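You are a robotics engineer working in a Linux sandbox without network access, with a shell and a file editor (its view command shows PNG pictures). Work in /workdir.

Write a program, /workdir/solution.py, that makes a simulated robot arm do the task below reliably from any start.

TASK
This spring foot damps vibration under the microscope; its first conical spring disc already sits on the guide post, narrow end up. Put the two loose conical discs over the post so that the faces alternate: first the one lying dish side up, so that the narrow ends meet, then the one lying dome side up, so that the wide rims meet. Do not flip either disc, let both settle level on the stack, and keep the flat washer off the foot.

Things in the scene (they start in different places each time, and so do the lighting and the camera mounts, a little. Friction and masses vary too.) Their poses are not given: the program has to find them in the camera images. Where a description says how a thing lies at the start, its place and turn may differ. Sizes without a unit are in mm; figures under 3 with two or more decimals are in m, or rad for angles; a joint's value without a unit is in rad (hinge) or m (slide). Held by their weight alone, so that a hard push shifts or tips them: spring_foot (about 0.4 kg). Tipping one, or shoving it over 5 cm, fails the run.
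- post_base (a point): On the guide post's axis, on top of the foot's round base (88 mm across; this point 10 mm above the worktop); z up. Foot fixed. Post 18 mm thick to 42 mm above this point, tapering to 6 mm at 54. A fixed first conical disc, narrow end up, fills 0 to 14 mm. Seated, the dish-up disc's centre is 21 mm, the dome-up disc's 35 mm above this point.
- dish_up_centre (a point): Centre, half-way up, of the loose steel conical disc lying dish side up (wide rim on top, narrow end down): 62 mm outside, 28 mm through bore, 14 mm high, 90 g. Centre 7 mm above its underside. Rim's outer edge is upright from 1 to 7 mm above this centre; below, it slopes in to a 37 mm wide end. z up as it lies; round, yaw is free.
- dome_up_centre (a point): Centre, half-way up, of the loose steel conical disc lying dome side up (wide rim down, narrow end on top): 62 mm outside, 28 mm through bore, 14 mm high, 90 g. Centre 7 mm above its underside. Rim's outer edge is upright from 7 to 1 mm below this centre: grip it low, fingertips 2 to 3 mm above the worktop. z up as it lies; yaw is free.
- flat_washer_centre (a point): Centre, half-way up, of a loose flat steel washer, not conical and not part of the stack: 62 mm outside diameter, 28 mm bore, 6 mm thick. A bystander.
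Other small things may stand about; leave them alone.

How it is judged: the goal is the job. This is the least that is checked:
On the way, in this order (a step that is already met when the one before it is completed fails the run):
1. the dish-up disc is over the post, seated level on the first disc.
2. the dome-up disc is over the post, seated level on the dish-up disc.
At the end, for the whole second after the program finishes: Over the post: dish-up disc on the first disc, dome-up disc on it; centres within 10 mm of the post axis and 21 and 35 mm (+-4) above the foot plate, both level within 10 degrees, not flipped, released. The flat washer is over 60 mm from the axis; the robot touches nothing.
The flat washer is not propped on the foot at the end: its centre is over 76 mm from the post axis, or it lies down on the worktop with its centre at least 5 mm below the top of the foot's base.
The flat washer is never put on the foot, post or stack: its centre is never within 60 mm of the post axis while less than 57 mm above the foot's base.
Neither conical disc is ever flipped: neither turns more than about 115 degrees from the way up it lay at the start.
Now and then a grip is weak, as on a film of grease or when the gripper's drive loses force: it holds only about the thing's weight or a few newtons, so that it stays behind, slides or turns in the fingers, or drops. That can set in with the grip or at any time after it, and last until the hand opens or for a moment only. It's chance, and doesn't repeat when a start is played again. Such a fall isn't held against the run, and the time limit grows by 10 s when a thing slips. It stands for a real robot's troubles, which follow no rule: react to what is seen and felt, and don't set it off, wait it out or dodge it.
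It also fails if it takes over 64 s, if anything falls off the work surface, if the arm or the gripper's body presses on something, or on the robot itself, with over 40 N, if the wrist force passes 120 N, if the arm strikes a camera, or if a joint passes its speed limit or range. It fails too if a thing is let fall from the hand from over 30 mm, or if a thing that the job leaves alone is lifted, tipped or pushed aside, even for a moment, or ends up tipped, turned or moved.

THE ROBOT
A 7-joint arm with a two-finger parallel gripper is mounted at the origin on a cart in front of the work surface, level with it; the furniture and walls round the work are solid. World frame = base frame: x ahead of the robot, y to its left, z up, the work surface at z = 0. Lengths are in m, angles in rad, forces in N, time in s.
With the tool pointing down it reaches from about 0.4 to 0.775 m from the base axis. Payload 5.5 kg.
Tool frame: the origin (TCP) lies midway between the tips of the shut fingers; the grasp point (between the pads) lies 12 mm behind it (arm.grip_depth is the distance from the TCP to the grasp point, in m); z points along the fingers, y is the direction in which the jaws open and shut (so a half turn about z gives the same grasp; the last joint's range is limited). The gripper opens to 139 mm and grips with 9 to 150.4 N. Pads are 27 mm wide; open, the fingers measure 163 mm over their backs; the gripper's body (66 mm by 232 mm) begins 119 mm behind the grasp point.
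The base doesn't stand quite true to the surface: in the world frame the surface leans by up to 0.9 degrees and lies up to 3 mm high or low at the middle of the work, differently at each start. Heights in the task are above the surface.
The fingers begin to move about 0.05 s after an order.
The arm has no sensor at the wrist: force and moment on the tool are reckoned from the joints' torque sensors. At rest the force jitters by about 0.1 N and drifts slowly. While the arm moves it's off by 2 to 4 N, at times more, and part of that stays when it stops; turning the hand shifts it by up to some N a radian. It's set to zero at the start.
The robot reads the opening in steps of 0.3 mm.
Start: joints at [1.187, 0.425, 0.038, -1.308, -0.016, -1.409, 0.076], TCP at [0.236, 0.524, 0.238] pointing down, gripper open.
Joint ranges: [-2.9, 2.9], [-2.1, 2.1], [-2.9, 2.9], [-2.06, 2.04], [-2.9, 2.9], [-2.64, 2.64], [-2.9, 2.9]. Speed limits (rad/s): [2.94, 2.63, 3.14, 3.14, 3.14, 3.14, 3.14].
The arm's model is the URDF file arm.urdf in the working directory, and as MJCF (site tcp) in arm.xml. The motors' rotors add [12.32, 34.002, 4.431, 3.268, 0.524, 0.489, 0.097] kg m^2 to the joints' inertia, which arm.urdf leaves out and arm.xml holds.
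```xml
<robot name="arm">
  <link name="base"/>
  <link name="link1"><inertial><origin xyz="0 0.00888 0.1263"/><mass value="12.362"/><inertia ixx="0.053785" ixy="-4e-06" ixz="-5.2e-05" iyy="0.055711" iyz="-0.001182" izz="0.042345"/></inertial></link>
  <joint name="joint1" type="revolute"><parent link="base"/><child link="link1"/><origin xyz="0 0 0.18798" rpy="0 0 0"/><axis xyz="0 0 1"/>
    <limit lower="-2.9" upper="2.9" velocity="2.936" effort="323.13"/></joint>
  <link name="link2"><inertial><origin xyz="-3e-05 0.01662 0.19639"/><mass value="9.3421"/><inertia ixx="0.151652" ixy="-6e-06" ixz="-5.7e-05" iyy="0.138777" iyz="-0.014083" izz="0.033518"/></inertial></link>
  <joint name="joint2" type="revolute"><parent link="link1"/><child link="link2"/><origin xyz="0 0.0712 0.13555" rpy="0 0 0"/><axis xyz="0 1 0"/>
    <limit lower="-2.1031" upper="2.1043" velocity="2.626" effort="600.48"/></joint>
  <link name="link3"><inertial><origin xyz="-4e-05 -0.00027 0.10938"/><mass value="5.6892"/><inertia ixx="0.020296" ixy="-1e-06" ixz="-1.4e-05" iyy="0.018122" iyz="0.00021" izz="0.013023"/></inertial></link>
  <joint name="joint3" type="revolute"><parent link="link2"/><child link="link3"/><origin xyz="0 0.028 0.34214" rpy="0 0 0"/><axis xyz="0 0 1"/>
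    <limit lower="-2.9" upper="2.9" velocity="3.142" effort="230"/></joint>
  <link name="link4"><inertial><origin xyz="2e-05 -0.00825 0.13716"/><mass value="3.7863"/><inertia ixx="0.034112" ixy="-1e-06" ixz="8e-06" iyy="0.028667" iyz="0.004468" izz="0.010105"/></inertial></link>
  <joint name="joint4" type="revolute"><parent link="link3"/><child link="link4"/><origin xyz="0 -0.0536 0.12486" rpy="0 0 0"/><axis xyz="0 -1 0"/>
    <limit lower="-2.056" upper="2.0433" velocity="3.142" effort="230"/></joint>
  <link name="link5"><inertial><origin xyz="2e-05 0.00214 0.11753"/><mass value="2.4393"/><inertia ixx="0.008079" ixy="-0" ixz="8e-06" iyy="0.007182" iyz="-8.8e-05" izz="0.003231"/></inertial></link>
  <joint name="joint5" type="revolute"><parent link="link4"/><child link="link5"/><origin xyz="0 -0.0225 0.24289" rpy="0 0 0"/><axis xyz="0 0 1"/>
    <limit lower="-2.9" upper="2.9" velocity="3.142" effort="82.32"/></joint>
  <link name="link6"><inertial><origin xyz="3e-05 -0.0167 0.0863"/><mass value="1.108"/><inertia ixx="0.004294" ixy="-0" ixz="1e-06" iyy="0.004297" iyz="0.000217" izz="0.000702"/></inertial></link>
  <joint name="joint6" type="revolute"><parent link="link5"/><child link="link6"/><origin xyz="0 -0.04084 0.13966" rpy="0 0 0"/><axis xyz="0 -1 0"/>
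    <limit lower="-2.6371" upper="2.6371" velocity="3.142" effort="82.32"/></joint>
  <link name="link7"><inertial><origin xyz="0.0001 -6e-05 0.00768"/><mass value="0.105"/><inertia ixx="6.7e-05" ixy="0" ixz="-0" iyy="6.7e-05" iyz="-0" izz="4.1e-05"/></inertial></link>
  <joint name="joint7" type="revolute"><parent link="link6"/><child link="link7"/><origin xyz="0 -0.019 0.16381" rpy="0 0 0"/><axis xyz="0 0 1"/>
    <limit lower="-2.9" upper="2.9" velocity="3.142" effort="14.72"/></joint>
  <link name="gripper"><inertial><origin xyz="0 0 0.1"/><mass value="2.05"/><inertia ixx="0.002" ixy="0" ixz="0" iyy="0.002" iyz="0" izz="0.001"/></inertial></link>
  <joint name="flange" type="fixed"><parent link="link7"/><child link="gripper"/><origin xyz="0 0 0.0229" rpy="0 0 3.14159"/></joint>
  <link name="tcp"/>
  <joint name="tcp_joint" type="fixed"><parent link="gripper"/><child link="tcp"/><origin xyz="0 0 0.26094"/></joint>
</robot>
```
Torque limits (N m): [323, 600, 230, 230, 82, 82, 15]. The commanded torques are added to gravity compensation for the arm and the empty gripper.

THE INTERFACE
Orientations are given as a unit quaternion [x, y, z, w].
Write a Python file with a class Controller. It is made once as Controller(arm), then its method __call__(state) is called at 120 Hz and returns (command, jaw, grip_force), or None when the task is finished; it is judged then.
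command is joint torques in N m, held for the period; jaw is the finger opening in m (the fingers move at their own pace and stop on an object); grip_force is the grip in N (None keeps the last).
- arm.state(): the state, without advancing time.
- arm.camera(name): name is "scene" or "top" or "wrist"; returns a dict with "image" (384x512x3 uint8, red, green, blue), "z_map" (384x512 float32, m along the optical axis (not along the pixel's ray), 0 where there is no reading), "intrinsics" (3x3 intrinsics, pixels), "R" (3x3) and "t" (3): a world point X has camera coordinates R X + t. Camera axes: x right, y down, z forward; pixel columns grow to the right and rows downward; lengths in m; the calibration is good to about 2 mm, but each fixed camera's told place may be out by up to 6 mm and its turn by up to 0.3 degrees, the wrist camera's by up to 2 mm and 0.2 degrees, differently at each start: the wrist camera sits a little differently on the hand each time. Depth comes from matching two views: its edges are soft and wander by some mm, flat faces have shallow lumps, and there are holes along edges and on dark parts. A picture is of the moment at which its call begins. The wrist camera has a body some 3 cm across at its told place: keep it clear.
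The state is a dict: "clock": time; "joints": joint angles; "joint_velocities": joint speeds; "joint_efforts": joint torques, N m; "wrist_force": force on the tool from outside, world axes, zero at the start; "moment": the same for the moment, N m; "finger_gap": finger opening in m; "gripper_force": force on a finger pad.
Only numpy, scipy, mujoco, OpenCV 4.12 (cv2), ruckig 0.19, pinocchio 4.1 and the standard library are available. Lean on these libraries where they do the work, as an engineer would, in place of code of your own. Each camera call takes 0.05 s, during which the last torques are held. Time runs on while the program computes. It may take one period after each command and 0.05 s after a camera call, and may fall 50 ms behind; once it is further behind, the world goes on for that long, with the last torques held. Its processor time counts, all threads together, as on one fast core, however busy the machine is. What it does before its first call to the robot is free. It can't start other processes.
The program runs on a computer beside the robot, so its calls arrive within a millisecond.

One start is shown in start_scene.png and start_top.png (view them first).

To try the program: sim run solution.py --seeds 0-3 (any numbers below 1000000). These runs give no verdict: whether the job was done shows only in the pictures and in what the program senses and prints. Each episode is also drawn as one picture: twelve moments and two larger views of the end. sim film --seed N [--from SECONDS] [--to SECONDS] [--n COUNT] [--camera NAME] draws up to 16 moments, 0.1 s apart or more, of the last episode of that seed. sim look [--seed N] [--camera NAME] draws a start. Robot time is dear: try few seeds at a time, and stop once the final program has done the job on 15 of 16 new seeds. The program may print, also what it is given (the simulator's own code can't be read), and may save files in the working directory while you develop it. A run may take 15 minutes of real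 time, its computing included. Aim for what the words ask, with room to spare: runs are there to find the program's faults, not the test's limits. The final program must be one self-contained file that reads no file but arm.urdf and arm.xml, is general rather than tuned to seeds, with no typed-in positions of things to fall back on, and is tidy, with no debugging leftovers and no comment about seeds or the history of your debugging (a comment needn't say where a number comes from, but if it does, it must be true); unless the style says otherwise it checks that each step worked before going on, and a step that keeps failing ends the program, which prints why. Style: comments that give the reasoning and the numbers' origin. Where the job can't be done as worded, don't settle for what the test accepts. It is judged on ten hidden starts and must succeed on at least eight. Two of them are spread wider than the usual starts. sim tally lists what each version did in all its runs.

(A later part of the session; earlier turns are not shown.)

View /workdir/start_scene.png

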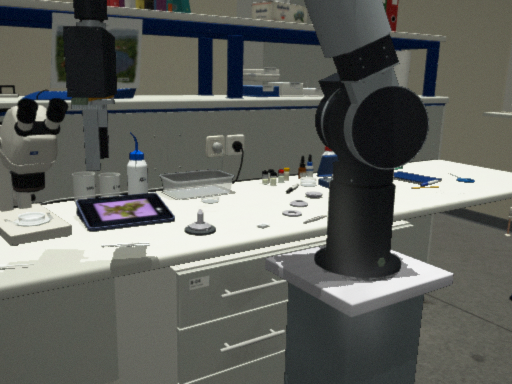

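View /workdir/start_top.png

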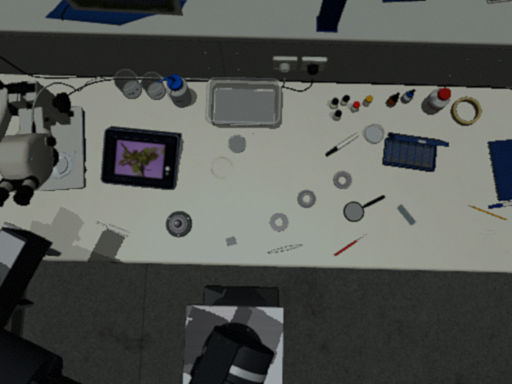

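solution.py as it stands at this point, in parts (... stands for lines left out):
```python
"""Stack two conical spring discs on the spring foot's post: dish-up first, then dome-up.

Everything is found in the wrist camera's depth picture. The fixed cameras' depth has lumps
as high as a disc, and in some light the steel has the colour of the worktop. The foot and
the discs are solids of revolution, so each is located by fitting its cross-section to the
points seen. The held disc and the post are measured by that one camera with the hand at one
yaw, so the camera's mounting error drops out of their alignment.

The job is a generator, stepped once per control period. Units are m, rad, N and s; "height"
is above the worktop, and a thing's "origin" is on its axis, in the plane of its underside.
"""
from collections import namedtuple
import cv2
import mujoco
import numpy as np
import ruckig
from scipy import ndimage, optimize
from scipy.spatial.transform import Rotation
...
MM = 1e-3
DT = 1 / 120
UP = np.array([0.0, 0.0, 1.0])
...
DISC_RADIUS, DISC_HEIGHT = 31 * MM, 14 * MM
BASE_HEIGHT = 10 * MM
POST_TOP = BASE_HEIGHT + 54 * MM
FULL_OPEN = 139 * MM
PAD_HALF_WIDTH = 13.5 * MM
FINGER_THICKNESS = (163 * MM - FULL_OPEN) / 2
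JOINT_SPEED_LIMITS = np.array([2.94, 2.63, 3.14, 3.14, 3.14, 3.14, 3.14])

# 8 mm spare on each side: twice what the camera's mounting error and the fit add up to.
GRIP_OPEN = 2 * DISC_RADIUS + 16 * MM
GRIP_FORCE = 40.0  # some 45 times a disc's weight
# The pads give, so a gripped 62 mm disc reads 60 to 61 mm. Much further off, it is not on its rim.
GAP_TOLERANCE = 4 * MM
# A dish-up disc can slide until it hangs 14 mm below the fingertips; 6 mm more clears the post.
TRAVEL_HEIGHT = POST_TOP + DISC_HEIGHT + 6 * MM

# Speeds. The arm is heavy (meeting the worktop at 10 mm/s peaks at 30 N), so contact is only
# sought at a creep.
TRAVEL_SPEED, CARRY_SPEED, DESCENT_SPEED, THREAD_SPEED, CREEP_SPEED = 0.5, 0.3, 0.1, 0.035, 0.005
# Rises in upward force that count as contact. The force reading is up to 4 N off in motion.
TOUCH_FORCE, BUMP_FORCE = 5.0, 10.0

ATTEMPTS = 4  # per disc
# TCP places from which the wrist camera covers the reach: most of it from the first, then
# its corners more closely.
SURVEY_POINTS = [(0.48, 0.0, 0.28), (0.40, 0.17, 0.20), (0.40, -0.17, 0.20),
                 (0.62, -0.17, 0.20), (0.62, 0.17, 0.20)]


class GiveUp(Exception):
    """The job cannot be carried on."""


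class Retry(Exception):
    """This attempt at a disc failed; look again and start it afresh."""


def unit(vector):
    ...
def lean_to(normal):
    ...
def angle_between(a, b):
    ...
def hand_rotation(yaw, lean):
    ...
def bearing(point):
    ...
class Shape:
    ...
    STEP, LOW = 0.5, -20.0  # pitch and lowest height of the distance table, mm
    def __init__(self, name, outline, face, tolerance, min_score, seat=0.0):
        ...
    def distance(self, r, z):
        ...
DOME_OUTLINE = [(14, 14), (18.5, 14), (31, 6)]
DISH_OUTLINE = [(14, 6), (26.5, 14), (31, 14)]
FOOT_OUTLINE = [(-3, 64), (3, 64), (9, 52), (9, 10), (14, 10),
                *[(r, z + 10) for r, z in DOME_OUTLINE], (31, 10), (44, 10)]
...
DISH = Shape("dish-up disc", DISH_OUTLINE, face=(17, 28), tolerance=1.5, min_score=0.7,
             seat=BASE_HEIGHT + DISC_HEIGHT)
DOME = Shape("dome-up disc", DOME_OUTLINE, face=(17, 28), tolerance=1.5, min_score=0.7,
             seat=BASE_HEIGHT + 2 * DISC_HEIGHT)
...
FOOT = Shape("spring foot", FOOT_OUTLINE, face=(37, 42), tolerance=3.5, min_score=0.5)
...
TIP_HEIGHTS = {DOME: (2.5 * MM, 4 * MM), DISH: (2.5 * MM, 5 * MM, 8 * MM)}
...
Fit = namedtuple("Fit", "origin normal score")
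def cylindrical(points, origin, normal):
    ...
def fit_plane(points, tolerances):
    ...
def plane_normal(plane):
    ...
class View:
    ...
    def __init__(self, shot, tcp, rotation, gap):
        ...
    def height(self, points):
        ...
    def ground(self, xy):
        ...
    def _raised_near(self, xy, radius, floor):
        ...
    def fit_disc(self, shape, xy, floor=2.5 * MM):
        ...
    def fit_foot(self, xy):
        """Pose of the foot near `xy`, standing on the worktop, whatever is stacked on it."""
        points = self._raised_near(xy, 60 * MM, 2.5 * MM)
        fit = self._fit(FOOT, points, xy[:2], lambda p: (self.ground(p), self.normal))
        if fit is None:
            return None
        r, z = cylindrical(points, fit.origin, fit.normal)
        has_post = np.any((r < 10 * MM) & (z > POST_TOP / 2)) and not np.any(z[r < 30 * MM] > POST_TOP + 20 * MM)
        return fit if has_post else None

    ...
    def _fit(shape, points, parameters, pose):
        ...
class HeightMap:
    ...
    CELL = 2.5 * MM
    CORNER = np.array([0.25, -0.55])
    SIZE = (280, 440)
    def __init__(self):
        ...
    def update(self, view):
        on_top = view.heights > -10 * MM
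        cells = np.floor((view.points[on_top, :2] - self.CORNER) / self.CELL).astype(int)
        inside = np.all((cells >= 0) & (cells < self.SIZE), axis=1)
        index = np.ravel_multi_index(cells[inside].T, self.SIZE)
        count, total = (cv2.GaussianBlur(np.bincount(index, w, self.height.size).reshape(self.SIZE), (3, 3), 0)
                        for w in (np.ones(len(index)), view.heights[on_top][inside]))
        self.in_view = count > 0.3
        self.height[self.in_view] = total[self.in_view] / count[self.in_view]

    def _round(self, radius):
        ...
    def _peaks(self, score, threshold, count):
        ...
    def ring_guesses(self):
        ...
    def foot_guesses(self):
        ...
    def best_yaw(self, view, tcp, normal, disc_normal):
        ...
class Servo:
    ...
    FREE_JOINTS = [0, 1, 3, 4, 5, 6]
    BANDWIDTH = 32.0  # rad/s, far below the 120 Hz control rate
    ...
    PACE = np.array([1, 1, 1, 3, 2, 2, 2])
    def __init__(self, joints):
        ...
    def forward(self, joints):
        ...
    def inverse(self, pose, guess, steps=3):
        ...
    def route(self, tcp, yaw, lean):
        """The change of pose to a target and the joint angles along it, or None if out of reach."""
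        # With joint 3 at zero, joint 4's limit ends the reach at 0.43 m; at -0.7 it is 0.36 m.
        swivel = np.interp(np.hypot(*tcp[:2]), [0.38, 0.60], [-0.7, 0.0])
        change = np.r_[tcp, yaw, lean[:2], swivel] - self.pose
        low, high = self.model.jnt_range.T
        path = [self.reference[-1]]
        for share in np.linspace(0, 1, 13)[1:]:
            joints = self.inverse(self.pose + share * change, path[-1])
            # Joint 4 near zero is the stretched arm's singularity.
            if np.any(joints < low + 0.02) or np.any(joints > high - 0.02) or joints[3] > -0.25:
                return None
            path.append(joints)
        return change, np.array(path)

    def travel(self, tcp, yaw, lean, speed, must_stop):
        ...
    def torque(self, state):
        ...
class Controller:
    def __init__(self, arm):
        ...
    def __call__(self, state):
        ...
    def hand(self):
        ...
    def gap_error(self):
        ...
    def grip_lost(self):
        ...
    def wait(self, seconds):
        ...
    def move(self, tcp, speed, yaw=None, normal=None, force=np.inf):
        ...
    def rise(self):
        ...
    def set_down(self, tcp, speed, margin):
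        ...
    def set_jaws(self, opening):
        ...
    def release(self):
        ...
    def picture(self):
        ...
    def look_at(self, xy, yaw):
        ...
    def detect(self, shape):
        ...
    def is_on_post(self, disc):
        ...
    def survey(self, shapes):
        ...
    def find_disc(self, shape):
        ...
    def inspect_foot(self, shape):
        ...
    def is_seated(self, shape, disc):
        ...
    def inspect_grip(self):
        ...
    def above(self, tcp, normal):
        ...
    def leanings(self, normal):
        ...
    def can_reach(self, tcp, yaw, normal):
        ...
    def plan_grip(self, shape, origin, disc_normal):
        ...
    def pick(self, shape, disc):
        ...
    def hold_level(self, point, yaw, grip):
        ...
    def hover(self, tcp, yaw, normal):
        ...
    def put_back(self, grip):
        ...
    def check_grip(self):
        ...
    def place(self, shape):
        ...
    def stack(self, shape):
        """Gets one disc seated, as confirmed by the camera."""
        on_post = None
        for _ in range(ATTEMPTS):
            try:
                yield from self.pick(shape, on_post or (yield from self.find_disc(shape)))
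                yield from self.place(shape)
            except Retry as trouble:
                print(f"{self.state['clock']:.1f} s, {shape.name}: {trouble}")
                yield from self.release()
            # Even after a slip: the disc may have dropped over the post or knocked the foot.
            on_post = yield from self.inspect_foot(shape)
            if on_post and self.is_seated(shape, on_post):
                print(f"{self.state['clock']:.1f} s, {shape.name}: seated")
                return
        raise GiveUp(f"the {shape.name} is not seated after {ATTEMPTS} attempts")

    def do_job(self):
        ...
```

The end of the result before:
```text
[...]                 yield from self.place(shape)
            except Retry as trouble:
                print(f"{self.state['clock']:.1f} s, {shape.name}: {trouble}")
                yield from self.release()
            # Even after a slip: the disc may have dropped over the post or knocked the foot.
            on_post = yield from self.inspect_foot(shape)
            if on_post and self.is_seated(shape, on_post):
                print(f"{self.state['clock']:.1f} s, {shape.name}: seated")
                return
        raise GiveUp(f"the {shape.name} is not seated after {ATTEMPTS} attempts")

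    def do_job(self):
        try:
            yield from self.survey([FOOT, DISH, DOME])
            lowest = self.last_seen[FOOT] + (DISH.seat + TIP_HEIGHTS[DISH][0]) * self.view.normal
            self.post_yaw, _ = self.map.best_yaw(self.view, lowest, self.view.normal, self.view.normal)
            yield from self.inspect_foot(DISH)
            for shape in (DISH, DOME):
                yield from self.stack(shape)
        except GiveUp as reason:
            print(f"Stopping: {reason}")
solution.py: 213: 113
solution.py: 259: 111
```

```bash
cd /workdir; python3 - <<'E'
s=open('solution.py').read()
def R(a,b):
    global s
    assert s.count(a)==1,a
    s=s.replace(a,b)
R("""has lumps
as high as a disc, and in some light the steel has the colour of the worktop. The foot and
the discs""","""has lumps
nearly as high as a disc, and in some light the steel has the worktop's colour. The foot and
the discs""")
R("at -0.7 it is 0.36 m","at -0.7, at 0.35 m")
R("reads 60 to 61 mm. Much further off, it is not on its rim.","reads about 60.5 mm. Much further off, the rim is not held.")
R('''        has_post = np.any((r < 10 * MM) & (z > POST_TOP / 2)) and not np.any(z[r < 30 * MM] > POST_TOP + 20 * MM)
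        return fit if has_post else None''','''        has_post = np.any(z[r < 10 * MM] > POST_TOP / 2)
        too_tall = np.any(z[r < 30 * MM] > POST_TOP + 20 * MM)
        return fit if has_post and not too_tall else None''')
R('''        count, total = (cv2.GaussianBlur(np.bincount(index, w, self.height.size).reshape(self.SIZE), (3, 3), 0)
                        for w in (np.ones(len(index)), view.heights[on_top][inside]))
''','''        sums = (np.bincount(index, weights, self.height.size).reshape(self.SIZE)
                for weights in (np.ones(len(index)), view.heights[on_top][inside]))
        count, total = (cv2.GaussianBlur(grid, (3, 3), 0) for grid in sums)
''')
R('''                print(f"{self.state['clock']:.1f} s, {shape.name}: seated")
''','''                off_axis, height = cylindrical(on_post.origin[None], self.post.origin, self.post.normal)
                print(f"{self.state['clock']:.1f} s, {shape.name}: seated, centre "
                      f"{(height[0] + DISC_HEIGHT / 2 - BASE_HEIGHT) / MM:.1f} mm above the base, "
                      f"{off_axis[0] / MM:.1f} mm off the axis, tilted "
                      f"{np.degrees(angle_between(on_post.normal, self.post.normal)):.1f} degrees")
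''')
open('solution.py','w').write(s)
E
sim run solution.py --seeds 100-107
```

```text
seed 100: ran (28.45 s)
  peaks (forces smoothed over 0.04 s; joint_speed as a share of its limit): {'wrist_N': 8.84, 'joint_speed': 0.45}
  printed:
    17.3 s, dish-up disc: seated, centre 20.8 mm above the base, 0.9 mm off the axis, tilted 0.4 degrees
    27.1 s, dome-up disc: seated, centre 34.6 mm above the base, 0.7 mm off the axis, tilted 0.7 degrees
seed 101: ran (25.69 s)
  peaks (forces smoothed over 0.04 s; joint_speed as a share of its limit): {'wrist_N': 8.37, 'joint_speed': 0.52}
  printed:
    13.6 s, dish-up disc: seated, centre 20.8 mm above the base, 0.6 mm off the axis, tilted 0.3 degrees
    24.4 s, dome-up disc: seated, centre 34.8 mm above the base, 1.0 mm off the axis, tilted 0.6 degrees
seed 102: ran (26.48 s, 0.05 s of it while the program computed)
  peaks (forces smoothed over 0.04 s; joint_speed as a share of its limit): {'wrist_N': 7.75, 'joint_speed': 0.51}
  printed:
    14.5 s, dish-up disc: seated, centre 21.1 mm above the base, 1.8 mm off the axis, tilted 0.3 degrees
    25.2 s, dome-up disc: seated, centre 34.8 mm above the base, 0.4 mm off the axis, tilted 0.2 degrees
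seed 103: ran (28.74 s)
  peaks (forces smoothed over 0.04 s; joint_speed as a share of its limit): {'wrist_N': 11.38, 'joint_speed': 0.57}
  printed:
    15.8 s, dish-up disc: seated, centre 20.8 mm above the base, 1.5 mm off the axis, tilted 0.4 degrees
    27.4 s, dome-up disc: seated, centre 34.6 mm above the base, 0.6 mm off the axis, tilted 0.9 degrees
seed 104: ran (25.16 s)
  peaks (forces smoothed over 0.04 s; joint_speed as a share of its limit): {'wrist_N': 7.1, 'joint_speed': 0.31}
  printed:
    13.7 s, dish-up disc: seated, centre 20.8 mm above the base, 0.9 mm off the axis, tilted 0.4 degrees
    23.9 s, dome-up disc: seated, centre 34.9 mm above the base, 0.8 mm off the axis, tilted 0.4 degrees
seed 105: ran (25.24 s)
  peaks (forces smoothed over 0.04 s; joint_speed as a share of its limit): {'wrist_N': 8.46, 'joint_speed': 0.38}
  printed:
    13.9 s, dish-up disc: seated, centre 20.9 mm above the base, 1.5 mm off the axis, tilted 0.4 degrees
    23.9 s, dome-up disc: seated, centre 35.1 mm above the base, 0.9 mm off the axis, tilted 0.5 degrees
seed 106: ran (24.58 s, 0.05 s of it while the program computed)
  peaks (forces smoothed over 0.04 s; joint_speed as a share of its limit): {'wrist_N': 6.85, 'joint_speed': 0.31}
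  printed:
    13.7 s, dish-up disc: seated, centre 20.9 mm above the base, 0.8 mm off the axis, tilted 0.6 degrees
    23.3 s, dome-up disc: seated, centre 34.8 mm above the base, 0.8 mm off the axis, tilted 0.7 degrees
seed 107: ran (25.32 s)
  peaks (forces smoothed over 0.04 s; joint_speed as a share of its limit): {'wrist_N': 8.35, 'joint_speed': 0.55}
  printed:
    13.7 s, dish-up disc: seated, centre 20.8 mm above the base, 1.6 mm off the axis, tilted 0.3 degrees
    24.0 s, dome-up disc: seated, centre 34.7 mm above the base, 0.7 mm off the axis, tilted 1.1 degrees
seed 100 drawn, picture: /workdir/pics/film_37_100.png
seed 101 drawn, picture: /workdir/pics/film_37_101.png
seed 102 drawn, picture: /workdir/pics/film_37_102.png
seed 103 drawn, picture: /workdir/pics/film_37_103.png
seed 104 drawn, picture: /workdir/pics/film_37_104.png
seed 105 drawn, picture: /workdir/pics/film_37_105.png
seed 106 drawn, picture: /workdir/pics/film_37_106.png
seed 107 drawn, picture: /workdir/pics/film_37_107.png
8 run
```

```bash
cd /workdir; sim run solution.py --seeds 108-115 | grep -v drawn; python3 -c "
import cv2,glob,numpy as np
im=[cv2.imread(glob.glob(f'pics/film_*_{s}.png')[0]) for s in range(100,116)]
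im=[np.hstack([i[675:965,150:450],cv2.resize(i[760:1010,760:1080],(371,290))]) for i in im]
im+=[im[0]*0]*2
cv2.imwrite('v.png',np.vstack([np.hstack(im[i:i+3]) for i in range(0,18,3)]))"; sim tally solution.py
```

View /workdir/v.png

```text
seed 108: ran (26.67 s)
  peaks (forces smoothed over 0.04 s; joint_speed as a share of its limit): {'wrist_N': 10.9, 'joint_speed': 0.45}
  printed:
    15.5 s, dish-up disc: seated, centre 20.9 mm above the base, 2.1 mm off the axis, tilted 0.2 degrees
    25.4 s, dome-up disc: seated, centre 35.2 mm above the base, 0.9 mm off the axis, tilted 1.2 degrees
seed 109: ran (25.66 s)
  peaks (forces smoothed over 0.04 s; joint_speed as a share of its limit): {'wrist_N': 8.67, 'joint_speed': 0.42}
  printed:
    13.4 s, dish-up disc: seated, centre 20.9 mm above the base, 1.7 mm off the axis, tilted 0.3 degrees
    24.4 s, dome-up disc: seated, centre 34.9 mm above the base, 1.1 mm off the axis, tilted 1.5 degrees
seed 110: ran (24.35 s, 0.05 s of it while the program computed)
  peaks (forces smoothed over 0.04 s; joint_speed as a share of its limit): {'wrist_N': 8.63, 'joint_speed': 0.33}
  printed:
    13.8 s, dish-up disc: seated, centre 20.8 mm above the base, 1.6 mm off the axis, tilted 0.5 degrees
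    23.1 s, dome-up disc: seated, centre 35.0 mm above the base, 0.8 mm off the axis, tilted 0.8 degrees
seed 111: ran (26.98 s)
  peaks (forces smoothed over 0.04 s; joint_speed as a share of its limit): {'wrist_N': 9.65, 'joint_speed': 0.44}
  printed:
    14.8 s, dish-up disc: seated, centre 20.8 mm above the base, 1.8 mm off the axis, tilted 0.5 degrees
    25.7 s, dome-up disc: seated, centre 34.5 mm above the base, 0.9 mm off the axis, tilted 0.4 degrees
seed 112: ran (8.21 s, 0.1 s of it while the program computed)
  peaks (forces smoothed over 0.04 s; joint_speed as a share of its limit): {'wrist_N': 3.31, 'joint_speed': 0.45}
  printed:
    Stopping: cannot find the spring foot
seed 113: ran (26.41 s, 0.05 s of it while the program computed)
  peaks (forces smoothed over 0.04 s; joint_speed as a share of its limit): {'wrist_N': 8.25, 'joint_speed': 0.52}
  printed:
    14.3 s, dish-up disc: seated, centre 20.8 mm above the base, 1.6 mm off the axis, tilted 0.4 degrees
    25.1 s, dome-up disc: seated, centre 34.6 mm above the base, 1.0 mm off the axis, tilted 0.9 degrees
seed 114: ran (25.37 s)
  peaks (forces smoothed over 0.04 s; joint_speed as a share of its limit): {'wrist_N': 9.31, 'joint_speed': 0.33}
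  printed:
    13.9 s, dish-up disc: seated, centre 20.9 mm above the base, 1.8 mm off the axis, tilted 0.4 degrees
    24.1 s, dome-up disc: seated, centre 34.7 mm above the base, 0.4 mm off the axis, tilted 0.7 degrees
seed 115: ran (25.89 s)
  peaks (forces smoothed over 0.04 s; joint_speed as a share of its limit): {'wrist_N': 6.47, 'joint_speed': 0.46}
  printed:
    13.5 s, dish-up disc: seated, centre 20.8 mm above the base, 1.4 mm off the axis, tilted 0.2 degrees
    24.6 s, dome-up disc: seated, centre 34.8 mm above the base, 0.5 mm off the axis, tilted 0.5 degrees
8 run
versions 1-6: 14 runs
version 7, fault2.py: 1 runs, on seeds 22; peak wrist force 8 N, highest fall 23 mm, largest shift of a thing to be left alone 0 mm
version 8, fault3.py: 1 runs, on seeds 23; peak wrist force 8 N, highest fall 28 mm, largest shift of a thing to be left alone 0 mm
version 9, fault4.py: 1 runs, on seeds 24; peak wrist force 10 N, highest fall 32 mm, largest shift of a thing to be left alone 0 mm
version 10, fault5.py: 1 runs, on seeds 25; peak wrist force 9 N, highest fall 0 mm, largest shift of a thing to be left alone 0 mm
version 11, fault6.py: 1 runs, on seeds 26; peak wrist force 3 N, highest fall 0 mm, largest shift of a thing to be left alone 0 mm
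version 12, fault6.py: 2 runs, on seeds 26-27; peak wrist force 6 N, highest fall 0 mm, largest shift of a thing to be left alone 0 mm
version 13, fault6.py: 1 runs, on seeds 27; peak wrist force 21 N, highest fall 0 mm, largest shift of a thing to be left alone 0 mm
version 14, fault1.py: 2 runs, on seeds 28-29; peak wrist force 13 N, highest fall 30 mm, largest shift of a thing to be left alone 0 mm
version 15, fault1.py: 2 runs, on seeds 28-29; peak wrist force 11 N, highest fall 33 mm, largest shift of a thing to be left alone 0 mm
version 16, fault1.py: 1 runs, on seeds 29; peak wrist force 12 N, highest fall 27 mm, largest shift of a thing to be left alone 0 mm
version 17, fault2.py: 2 runs, on seeds 30-31; peak wrist force 17 N, highest fall 55 mm, largest shift of a thing to be left alone 0 mm
version 18, solution.py as it stands: 16 runs, on seeds 100-115; peak wrist force 11 N, highest fall 0 mm, largest shift of a thing to be left alone 0 mm
```

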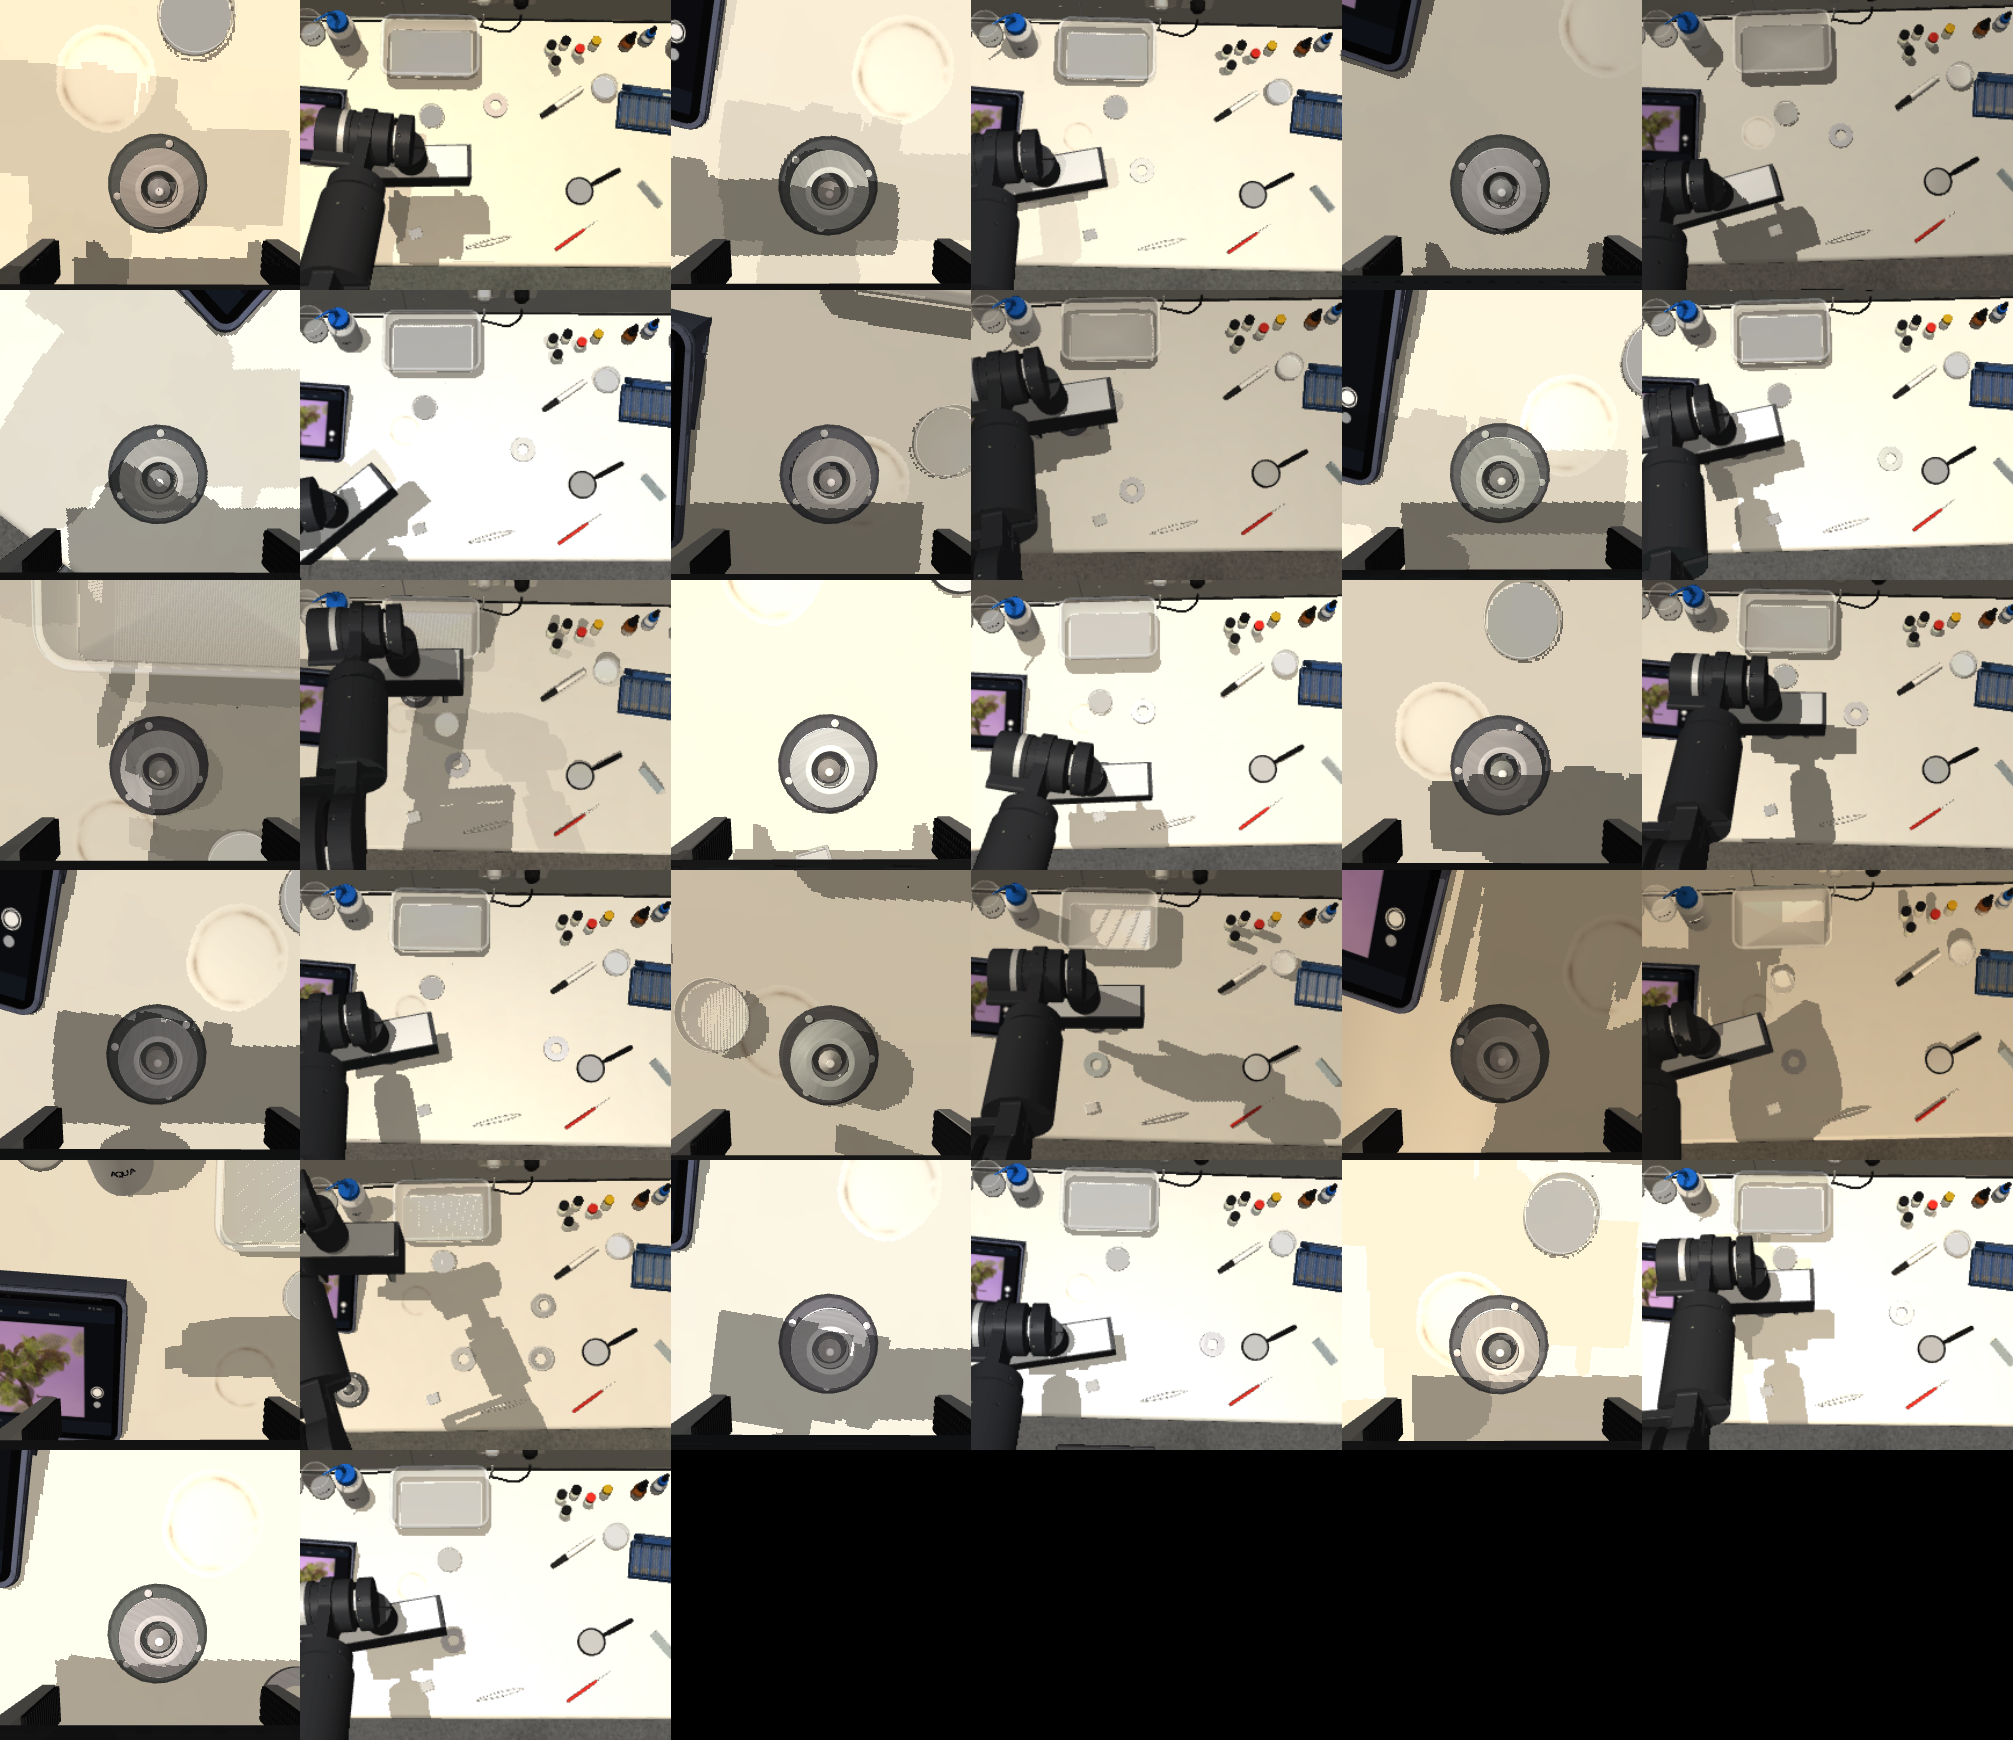

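```bash
cd /workdir; cat > cov.py <<'E'
import pickle,numpy as np,cv2,solution as S
c,tcp,R,gap=pickle.load(open('s3.pkl','rb'))[0];v=S.View(c,tcp,R,gap);K=c['intrinsics']
P=v.points@c['R'].T+c['t'];uv=np.rint((P@K.T)[:,:2]/P[:,2:]).astype(int);M=np.zeros((384,512),'u1');M[uv[:,1],uv[:,0]]=1;M[240:]=0
M=cv2.morphologyEx(M,cv2.MORPH_CLOSE,np.ones((7,7),'u1'))
Rc=c['R']@R;tc=c['R']@tcp+c['t']
X,Y=np.meshgrid(np.arange(.80,.32,-.02),np.arange(.46,-.47,-.02),indexing='ij');r=np.hypot(X,Y);a=np.arange(12)*np.pi/6
def vis(p):
    W=np.stack([X[...,None]+.044*np.cos(a),Y[...,None]+.044*np.sin(a),X[...,None]*0+0*a+.01],-1)
    C=((W-p)@S.hand_rotation(0,[0,0,0]))@Rc.T+tc;u=np.rint((C@K.T)[...,:2]/C[...,2:]).astype(int)
    ok=(u[...,0]>=0)&(u[...,0]<512)&(u[...,1]>=0)&(u[...,1]<384)
    cam=np.array(p)+[.069,0,.241];obl=np.hypot(X-cam[0],Y-cam[1])/cam[2]<.65
    return (ok&(M[u[...,1].clip(0,383),u[...,0].clip(0,511)]>0)).all(-1)&obl
new=[(0.48,0,.28),(0.34,0.23,0.22),(0.34,-0.23,0.22),(0.56,-0.23,0.22),(0.56,0.23,0.22),(.36,0,.22),(.64,0,.22)]
for pts in(S.SURVEY_POINTS,new):
    V=np.array([vis(np.array(p)) for p in pts])
    for i in range(len(X)):print('%.2f '%X[i,0]+''.join(' ' if not .39<r[i,j]<.78 else '#' if not V[:,i,j].any() else str(V[:,i,j].argmax()) for j in range(X.shape[1])))
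sv=S.Servo(np.array([1.187,0.425,0.038,-1.308,-0.016,-1.409,0.076]))
for p in new+new[:1]:
    ch,path=sv.route(np.array(p),0,np.zeros(2));sv.pose=sv.pose+ch;sv.reference=[path[-1]]*3;print(p,path[-1].round(2),path[:,3].min().round(2))
E
python3 cov.py
```

```text
0.80                                                
0.78                                                
0.76                44433333333333333               
0.74            4444444333333433333333333           
0.72         444444444433333333333333333333         
0.70       44444444444433333333333333333333333      
0.68     444400000000000000000000000000000003333    
0.66    44444000000000000000000000000000000033333   
0.64  444444000400000000000000000000000000000333333 
0.62 #44444#000000000000000000000000000000000##3333#
0.60 #444###000000000000000000000000000000000####33#
0.58 ##1111100000010000000000000000000000000022222##
0.56 #111111000010000000000000000000000000000222222#
0.54 #111111000000000000000000000000000000000222222#
0.52 #111111000000000000000000000000000000000222222#
0.50 #111111000000000000000000000000000000000222222#
0.48 #111111000000000000000000000000220000000222222#
0.46 #111111000000111110000000000002222200000222222#
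0.44 #111111000011111111000000000022222222000222222#
0.42 #111111111111111111000000000022222222222222222#
0.40 #11111####1111111111222##111122222222#####2222#
0.38 #111#######11111111         12222222########22#
0.36 ################               ################
0.34 ##############                   ##############
0.80                                                
0.78                                                
0.76                #6666666666666666               
0.74            4444444444333333333333333           
0.72         444444444444433444333333333333         
0.70       44444444444444334333433333333333333      
0.68     444400000000000000000000000000000003333    
0.66    #4444000000000000000000000000000000033333   
0.64  ##4444000400000000000000000000000000000333333 
0.62 44444440000000000000000000000000000000003333333
0.60 44444440000000000000000000000000000000003333333
0.58 44444440000004000000000000000000000000003333333
0.56 444####0000400000000000000000000000000003####33
0.54 4######000000000000000000000000000000000######3
0.52 11111110000000000000000000000000000000002222222
0.50 ###11110000000000000000000000000000000002222222
0.48 111#1110000000000000000000000002200000002222222
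0.46 11111110000001111100000000000022222000002222222
0.44 111#1110000111111110000000000222222220002222222
0.42 ###11111111111111110000000000222222222222222222
0.40 11111111111111111111111111122222222222222222222
0.38 1111111111111111111         2222222222222222222
0.36 1111111111111111               2222222222222222
0.34 111####1111111                   22222222####22
(0.48, 0, 0.28) [ 0.36  0.32 -0.38 -1.4   0.12 -1.44 -0.02] -1.59
(0.34, 0.23, 0.22) [ 1.18  0.27 -0.6  -1.66  0.16 -1.26  0.55] -1.66
(0.34, -0.23, 0.22) [-0.01  0.27 -0.6  -1.66  0.16 -1.26 -0.64] -1.83
(0.56, -0.23, 0.22) [-0.33  0.51  0.   -1.23 -0.   -1.4  -0.33] -1.66
(0.56, 0.23, 0.22) [ 0.45  0.51  0.   -1.23 -0.   -1.4   0.45] -1.38
(0.36, 0, 0.22) [ 0.75  0.18 -0.7  -1.77  0.12 -1.24  0.02] -1.77
(0.64, 0, 0.22) [ 0.06  0.59  0.   -1.1  -0.   -1.45  0.06] -1.77
(0.48, 0, 0.28) [ 0.36  0.32 -0.38 -1.4   0.12 -1.44 -0.02] -1.4
```

```bash
cd /workdir; python3 - <<'E'
s=open('solution.py').read()
a=s.index("# TCP places from which");b=s.index("\n\nclass GiveUp")
s=s[:a]+'''# TCP places from which the wrist camera covers the reach: most of it from the first, then its
# edges. They overlap so that what the fingers hide from one place shows from another.
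SURVEY_POINTS = [(0.48, 0.0, 0.28), (0.34, 0.23, 0.22), (0.34, -0.23, 0.22),
                 (0.52, -0.28, 0.22), (0.63, 0.0, 0.26), (0.52, 0.28, 0.22)]
'''+s[b:]
open('solution.py','w').write(s)
E
sed -i 's/^new=.*/new=S.SURVEY_POINTS/; s/for pts in(S.SURVEY_POINTS,new)/for pts in(new,)/' cov.py; python3 cov.py; sim run solution.py --seeds 112
```

```text
0.80                                                
0.78                                                
0.76                44444444444444444               
0.74            4444444444444444444444444           
0.72         44444#444444444444444444444444         
0.70       54444444444444444433333333333333333      
0.68     555400000000000000000000000000000003333    
0.66    55554000000000000000000000000000000033333   
0.64  #55555000400000000000000000000000000000333333 
0.62 55555550000000000000000000000000000000003333333
0.60 #5555550000000000000000000000000000000003333333
0.58 55555550000005000000000000000000000000003333333
0.56 55555550000500000000000000000000000000003333333
0.54 55555550000000000000000000000000000000003333333
0.52 11111110000000000000000000000000000000002222222
0.50 ###11110000000000000000000000000000000002222222
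0.48 111#1110000000000000000000000002200000002222222
0.46 11111110000001111100000000000022222000002222222
0.44 111#1110000111111110000000000222222220002222222
0.42 ###11111111111111110000000000222222222222222222
0.40 11111111111111111111111111122222222222222222222
0.38 1111111111111111111         2222222222222222222
0.36 1111111111111111               2222222222222222
0.34 111####1111111                   22222222####22
(0.48, 0.0, 0.28) [ 0.36  0.32 -0.38 -1.4   0.12 -1.44 -0.02] -1.59
(0.34, 0.23, 0.22) [ 1.18  0.27 -0.6  -1.66  0.16 -1.26  0.55] -1.66
(0.34, -0.23, 0.22) [-0.01  0.27 -0.6  -1.66  0.16 -1.26 -0.64] -1.83
(0.52, -0.28, 0.22) [-0.41  0.48 -0.03 -1.27  0.01 -1.39 -0.44] -1.66
(0.63, 0.0, 0.26) [ 0.06  0.56  0.   -1.05 -0.   -1.54  0.06] -1.28
(0.52, 0.28, 0.22) [ 0.57  0.48 -0.03 -1.27  0.01 -1.39  0.55] -1.28
(0.48, 0.0, 0.28) [ 0.36  0.32 -0.38 -1.4   0.12 -1.44 -0.02] -1.41
seed 112: ran (29.26 s)
  peaks (forces smoothed over 0.04 s; joint_speed as a share of its limit): {'wrist_N': 8.0, 'joint_speed': 0.59}
  printed:
    16.4 s, dish-up disc: seated, centre 20.8 mm above the base, 1.3 mm off the axis, tilted 0.6 degrees
    28.0 s, dome-up disc: seated, centre 34.6 mm above the base, 0.8 mm off the axis, tilted 1.1 degrees
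seed 112 drawn, picture: /workdir/pics/film_46_112.png
1 run
```

```bash
cd /workdir; sim run solution.py --seeds 200-207 | grep -v -e drawn -e printed; sim run solution.py --seeds 208-215 | grep -v -e drawn -e printed; python3 -c "
import cv2,glob,numpy as np
im=[cv2.imread(glob.glob(f'pics/film_*_{s}.png')[0]) for s in range(200,216)]
im=[np.hstack([i[760:960,200:410],cv2.resize(i[760:1010,760:1080],(256,200))]) for i in im]
cv2.imwrite('v.png',np.vstack([np.hstack(im[i:i+4]) for i in range(0,16,4)]))"; sim tally solution.py | tail -2
```

View /workdir/v.png

```text
seed 200: ran (24.12 s)
  peaks (forces smoothed over 0.04 s; joint_speed as a share of its limit): {'wrist_N': 9.52, 'joint_speed': 0.31}
    13.4 s, dish-up disc: seated, centre 21.0 mm above the base, 1.8 mm off the axis, tilted 0.3 degrees
    22.8 s, dome-up disc: seated, centre 35.1 mm above the base, 0.4 mm off the axis, tilted 1.2 degrees
seed 201: ran (25.47 s)
  peaks (forces smoothed over 0.04 s; joint_speed as a share of its limit): {'wrist_N': 7.42, 'joint_speed': 0.54}
    13.6 s, dish-up disc: seated, centre 20.8 mm above the base, 1.6 mm off the axis, tilted 0.1 degrees
    24.2 s, dome-up disc: seated, centre 34.6 mm above the base, 1.0 mm off the axis, tilted 0.6 degrees
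seed 202: ran (24.36 s, 0.18 s of it while the program computed)
  peaks (forces smoothed over 0.04 s; joint_speed as a share of its limit): {'wrist_N': 7.34, 'joint_speed': 0.46}
    13.6 s, dish-up disc: seated, centre 20.9 mm above the base, 0.6 mm off the axis, tilted 0.1 degrees
    23.1 s, dome-up disc: seated, centre 34.9 mm above the base, 1.1 mm off the axis, tilted 0.5 degrees
seed 203: ran (24.21 s)
  peaks (forces smoothed over 0.04 s; joint_speed as a share of its limit): {'wrist_N': 10.99, 'joint_speed': 0.43}
    12.9 s, dish-up disc: seated, centre 20.8 mm above the base, 1.2 mm off the axis, tilted 0.2 degrees
    22.9 s, dome-up disc: seated, centre 34.9 mm above the base, 1.2 mm off the axis, tilted 1.0 degrees
seed 204: ran (24.98 s, 0.05 s of it while the program computed)
  peaks (forces smoothed over 0.04 s; joint_speed as a share of its limit): {'wrist_N': 11.46, 'joint_speed': 0.33}
    13.7 s, dish-up disc: seated, centre 20.9 mm above the base, 1.1 mm off the axis, tilted 0.4 degrees
    23.7 s, dome-up disc: seated, centre 34.7 mm above the base, 0.6 mm off the axis, tilted 0.6 degrees
seed 205: ran (26.5 s, 0.05 s of it while the program computed)
  peaks (forces smoothed over 0.04 s; joint_speed as a share of its limit): {'wrist_N': 7.65, 'joint_speed': 0.31}
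    14.6 s, dish-up disc: seated, centre 20.9 mm above the base, 1.8 mm off the axis, tilted 0.7 degrees
    25.2 s, dome-up disc: seated, centre 35.2 mm above the base, 0.5 mm off the axis, tilted 0.6 degrees
seed 206: ran (24.15 s, 0.05 s of it while the program computed)
  peaks (forces smoothed over 0.04 s; joint_speed as a share of its limit): {'wrist_N': 9.28, 'joint_speed': 0.31}
    12.9 s, dish-up disc: seated, centre 20.9 mm above the base, 0.9 mm off the axis, tilted 0.4 degrees
    22.9 s, dome-up disc: seated, centre 34.9 mm above the base, 0.3 mm off the axis, tilted 0.8 degrees
seed 207: ran (26.63 s)
  peaks (forces smoothed over 0.04 s; joint_speed as a share of its limit): {'wrist_N': 8.43, 'joint_speed': 0.57}
    14.5 s, dish-up disc: seated, centre 20.8 mm above the base, 1.5 mm off the axis, tilted 0.5 degrees
    25.3 s, dome-up disc: seated, centre 34.5 mm above the base, 0.7 mm off the axis, tilted 0.9 degrees
8 run
seed 208: ran (27.3 s)
  peaks (forces smoothed over 0.04 s; joint_speed as a share of its limit): {'wrist_N': 7.48, 'joint_speed': 0.49}
    15.1 s, dish-up disc: seated, centre 20.6 mm above the base, 1.9 mm off the axis, tilted 0.4 degrees
    26.0 s, dome-up disc: seated, centre 34.7 mm above the base, 1.0 mm off the axis, tilted 1.1 degrees
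seed 209: ran (25.57 s)
  peaks (forces smoothed over 0.04 s; joint_speed as a share of its limit): {'wrist_N': 6.71, 'joint_speed': 0.52}
    13.2 s, dish-up disc: seated, centre 21.0 mm above the base, 1.3 mm off the axis, tilted 0.2 degrees
    24.3 s, dome-up disc: seated, centre 35.0 mm above the base, 0.4 mm off the axis, tilted 0.3 degrees
seed 210: ran (27.07 s)
  peaks (forces smoothed over 0.04 s; joint_speed as a share of its limit): {'wrist_N': 8.61, 'joint_speed': 0.58}
    14.6 s, dish-up disc: seated, centre 20.8 mm above the base, 1.3 mm off the axis, tilted 0.2 degrees
    25.8 s, dome-up disc: seated, centre 34.3 mm above the base, 0.9 mm off the axis, tilted 0.5 degrees
seed 211: ran (25.6 s, 0.05 s of it while the program computed)
  peaks (forces smoothed over 0.04 s; joint_speed as a share of its limit): {'wrist_N': 8.07, 'joint_speed': 0.49}
    13.5 s, dish-up disc: seated, centre 20.9 mm above the base, 0.9 mm off the axis, tilted 0.6 degrees
    24.3 s, dome-up disc: seated, centre 34.6 mm above the base, 0.1 mm off the axis, tilted 0.8 degrees
seed 212: ran (24.67 s)
  peaks (forces smoothed over 0.04 s; joint_speed as a share of its limit): {'wrist_N': 9.74, 'joint_speed': 0.36}
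    13.7 s, dish-up disc: seated, centre 21.0 mm above the base, 0.9 mm off the axis, tilted 0.3 degrees
    23.4 s, dome-up disc: seated, centre 34.6 mm above the base, 0.4 mm off the axis, tilted 0.6 degrees
seed 213: ran (24.57 s)
  peaks (forces smoothed over 0.04 s; joint_speed as a share of its limit): {'wrist_N': 9.46, 'joint_speed': 0.43}
    13.2 s, dish-up disc: seated, centre 20.9 mm above the base, 1.6 mm off the axis, tilted 0.2 degrees
    23.3 s, dome-up disc: seated, centre 34.8 mm above the base, 1.4 mm off the axis, tilted 0.9 degrees
seed 214: ran (24.14 s)
  peaks (forces smoothed over 0.04 s; joint_speed as a share of its limit): {'wrist_N': 6.57, 'joint_speed': 0.5}
    12.7 s, dish-up disc: seated, centre 21.0 mm above the base, 1.2 mm off the axis, tilted 0.5 degrees
    22.8 s, dome-up disc: seated, centre 35.1 mm above the base, 0.4 mm off the axis, tilted 0.8 degrees
seed 215: ran (28.44 s)
  peaks (forces smoothed over 0.04 s; joint_speed as a share of its limit): {'wrist_N': 7.82, 'joint_speed': 0.55}
    16.7 s, dish-up disc: seated, centre 20.9 mm above the base, 1.5 mm off the axis, tilted 0.3 degrees
    27.1 s, dome-up disc: seated, centre 34.7 mm above the base, 0.5 mm off the axis, tilted 0.8 degrees
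8 run
version 18, solution.py: 16 runs, on seeds 100-115; peak wrist force 11 N, highest fall 0 mm, largest shift of a thing to be left alone 0 mm
version 19, solution.py as it stands: 17 runs, on seeds 112,200-215; peak wrist force 12 N, highest fall 0 mm, largest shift of a thing to be left alone 0 mm
```

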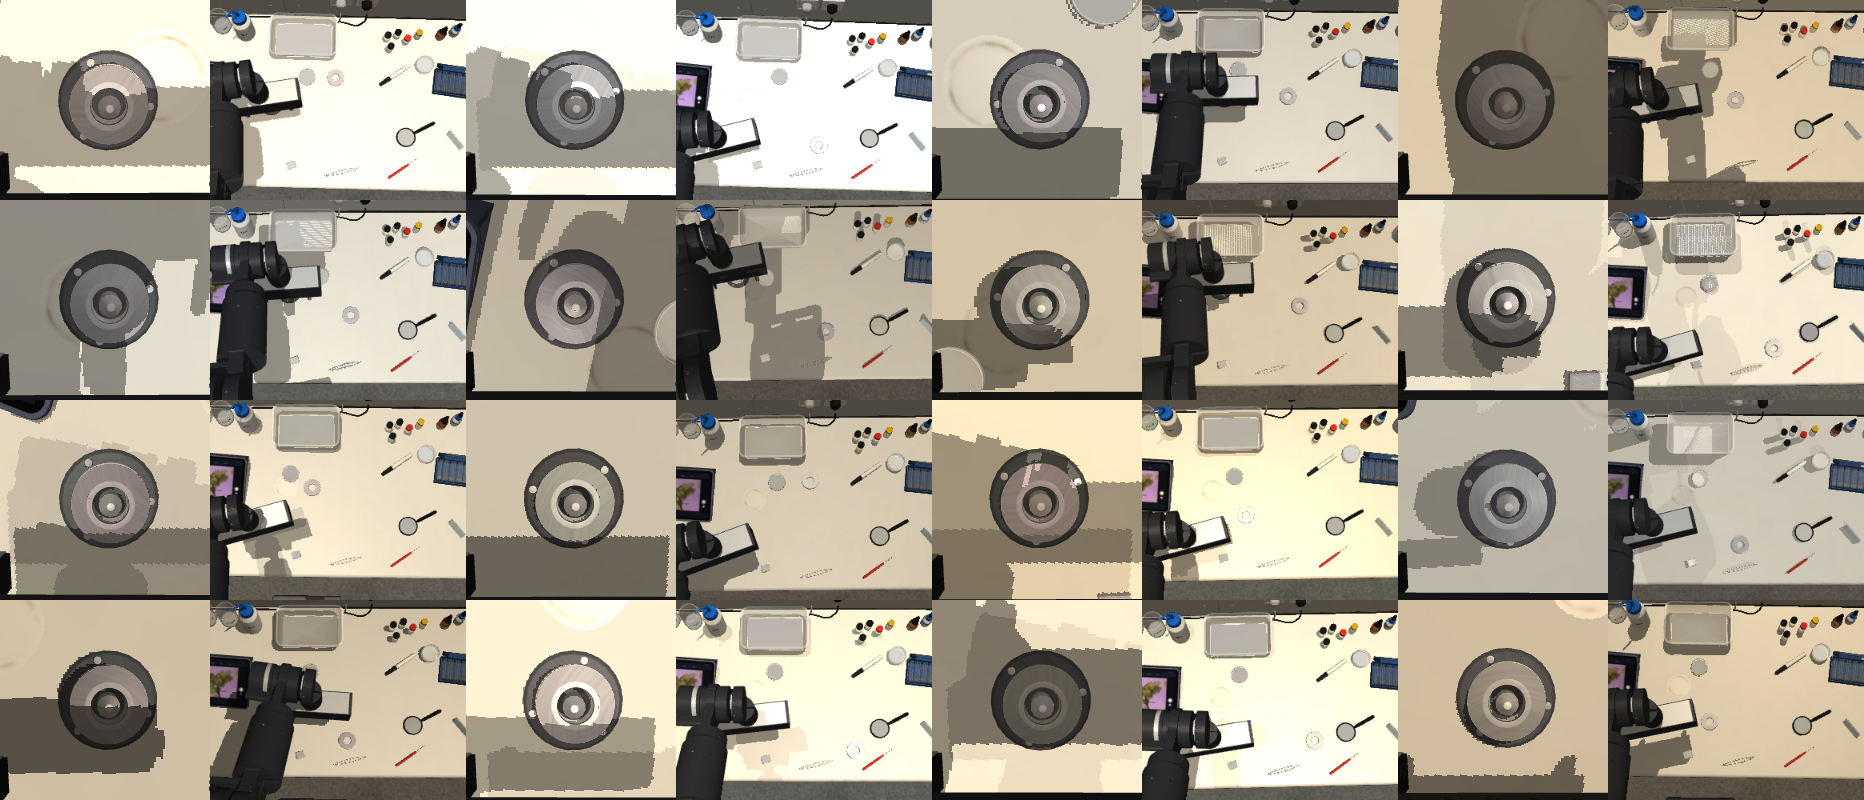

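```bash
cd /workdir; rm -rf probe?.py v?.py v.png off?.py cov.py fault*.py ft?.py dev.py logtail.py *.pkl logs keep __pycache__; ls; grep -n -i -E "seed|debug|open\(" solution.py; sim tally solution.py | tail -1
```

```text
arm.urdf
arm.xml
pics
solution.py
start_scene.png
start_top.png
version 19, solution.py as it stands: 17 runs, on seeds 112,200-215; peak wrist force 12 N, highest fall 0 mm, largest shift of a thing to be left alone 0 mm
```

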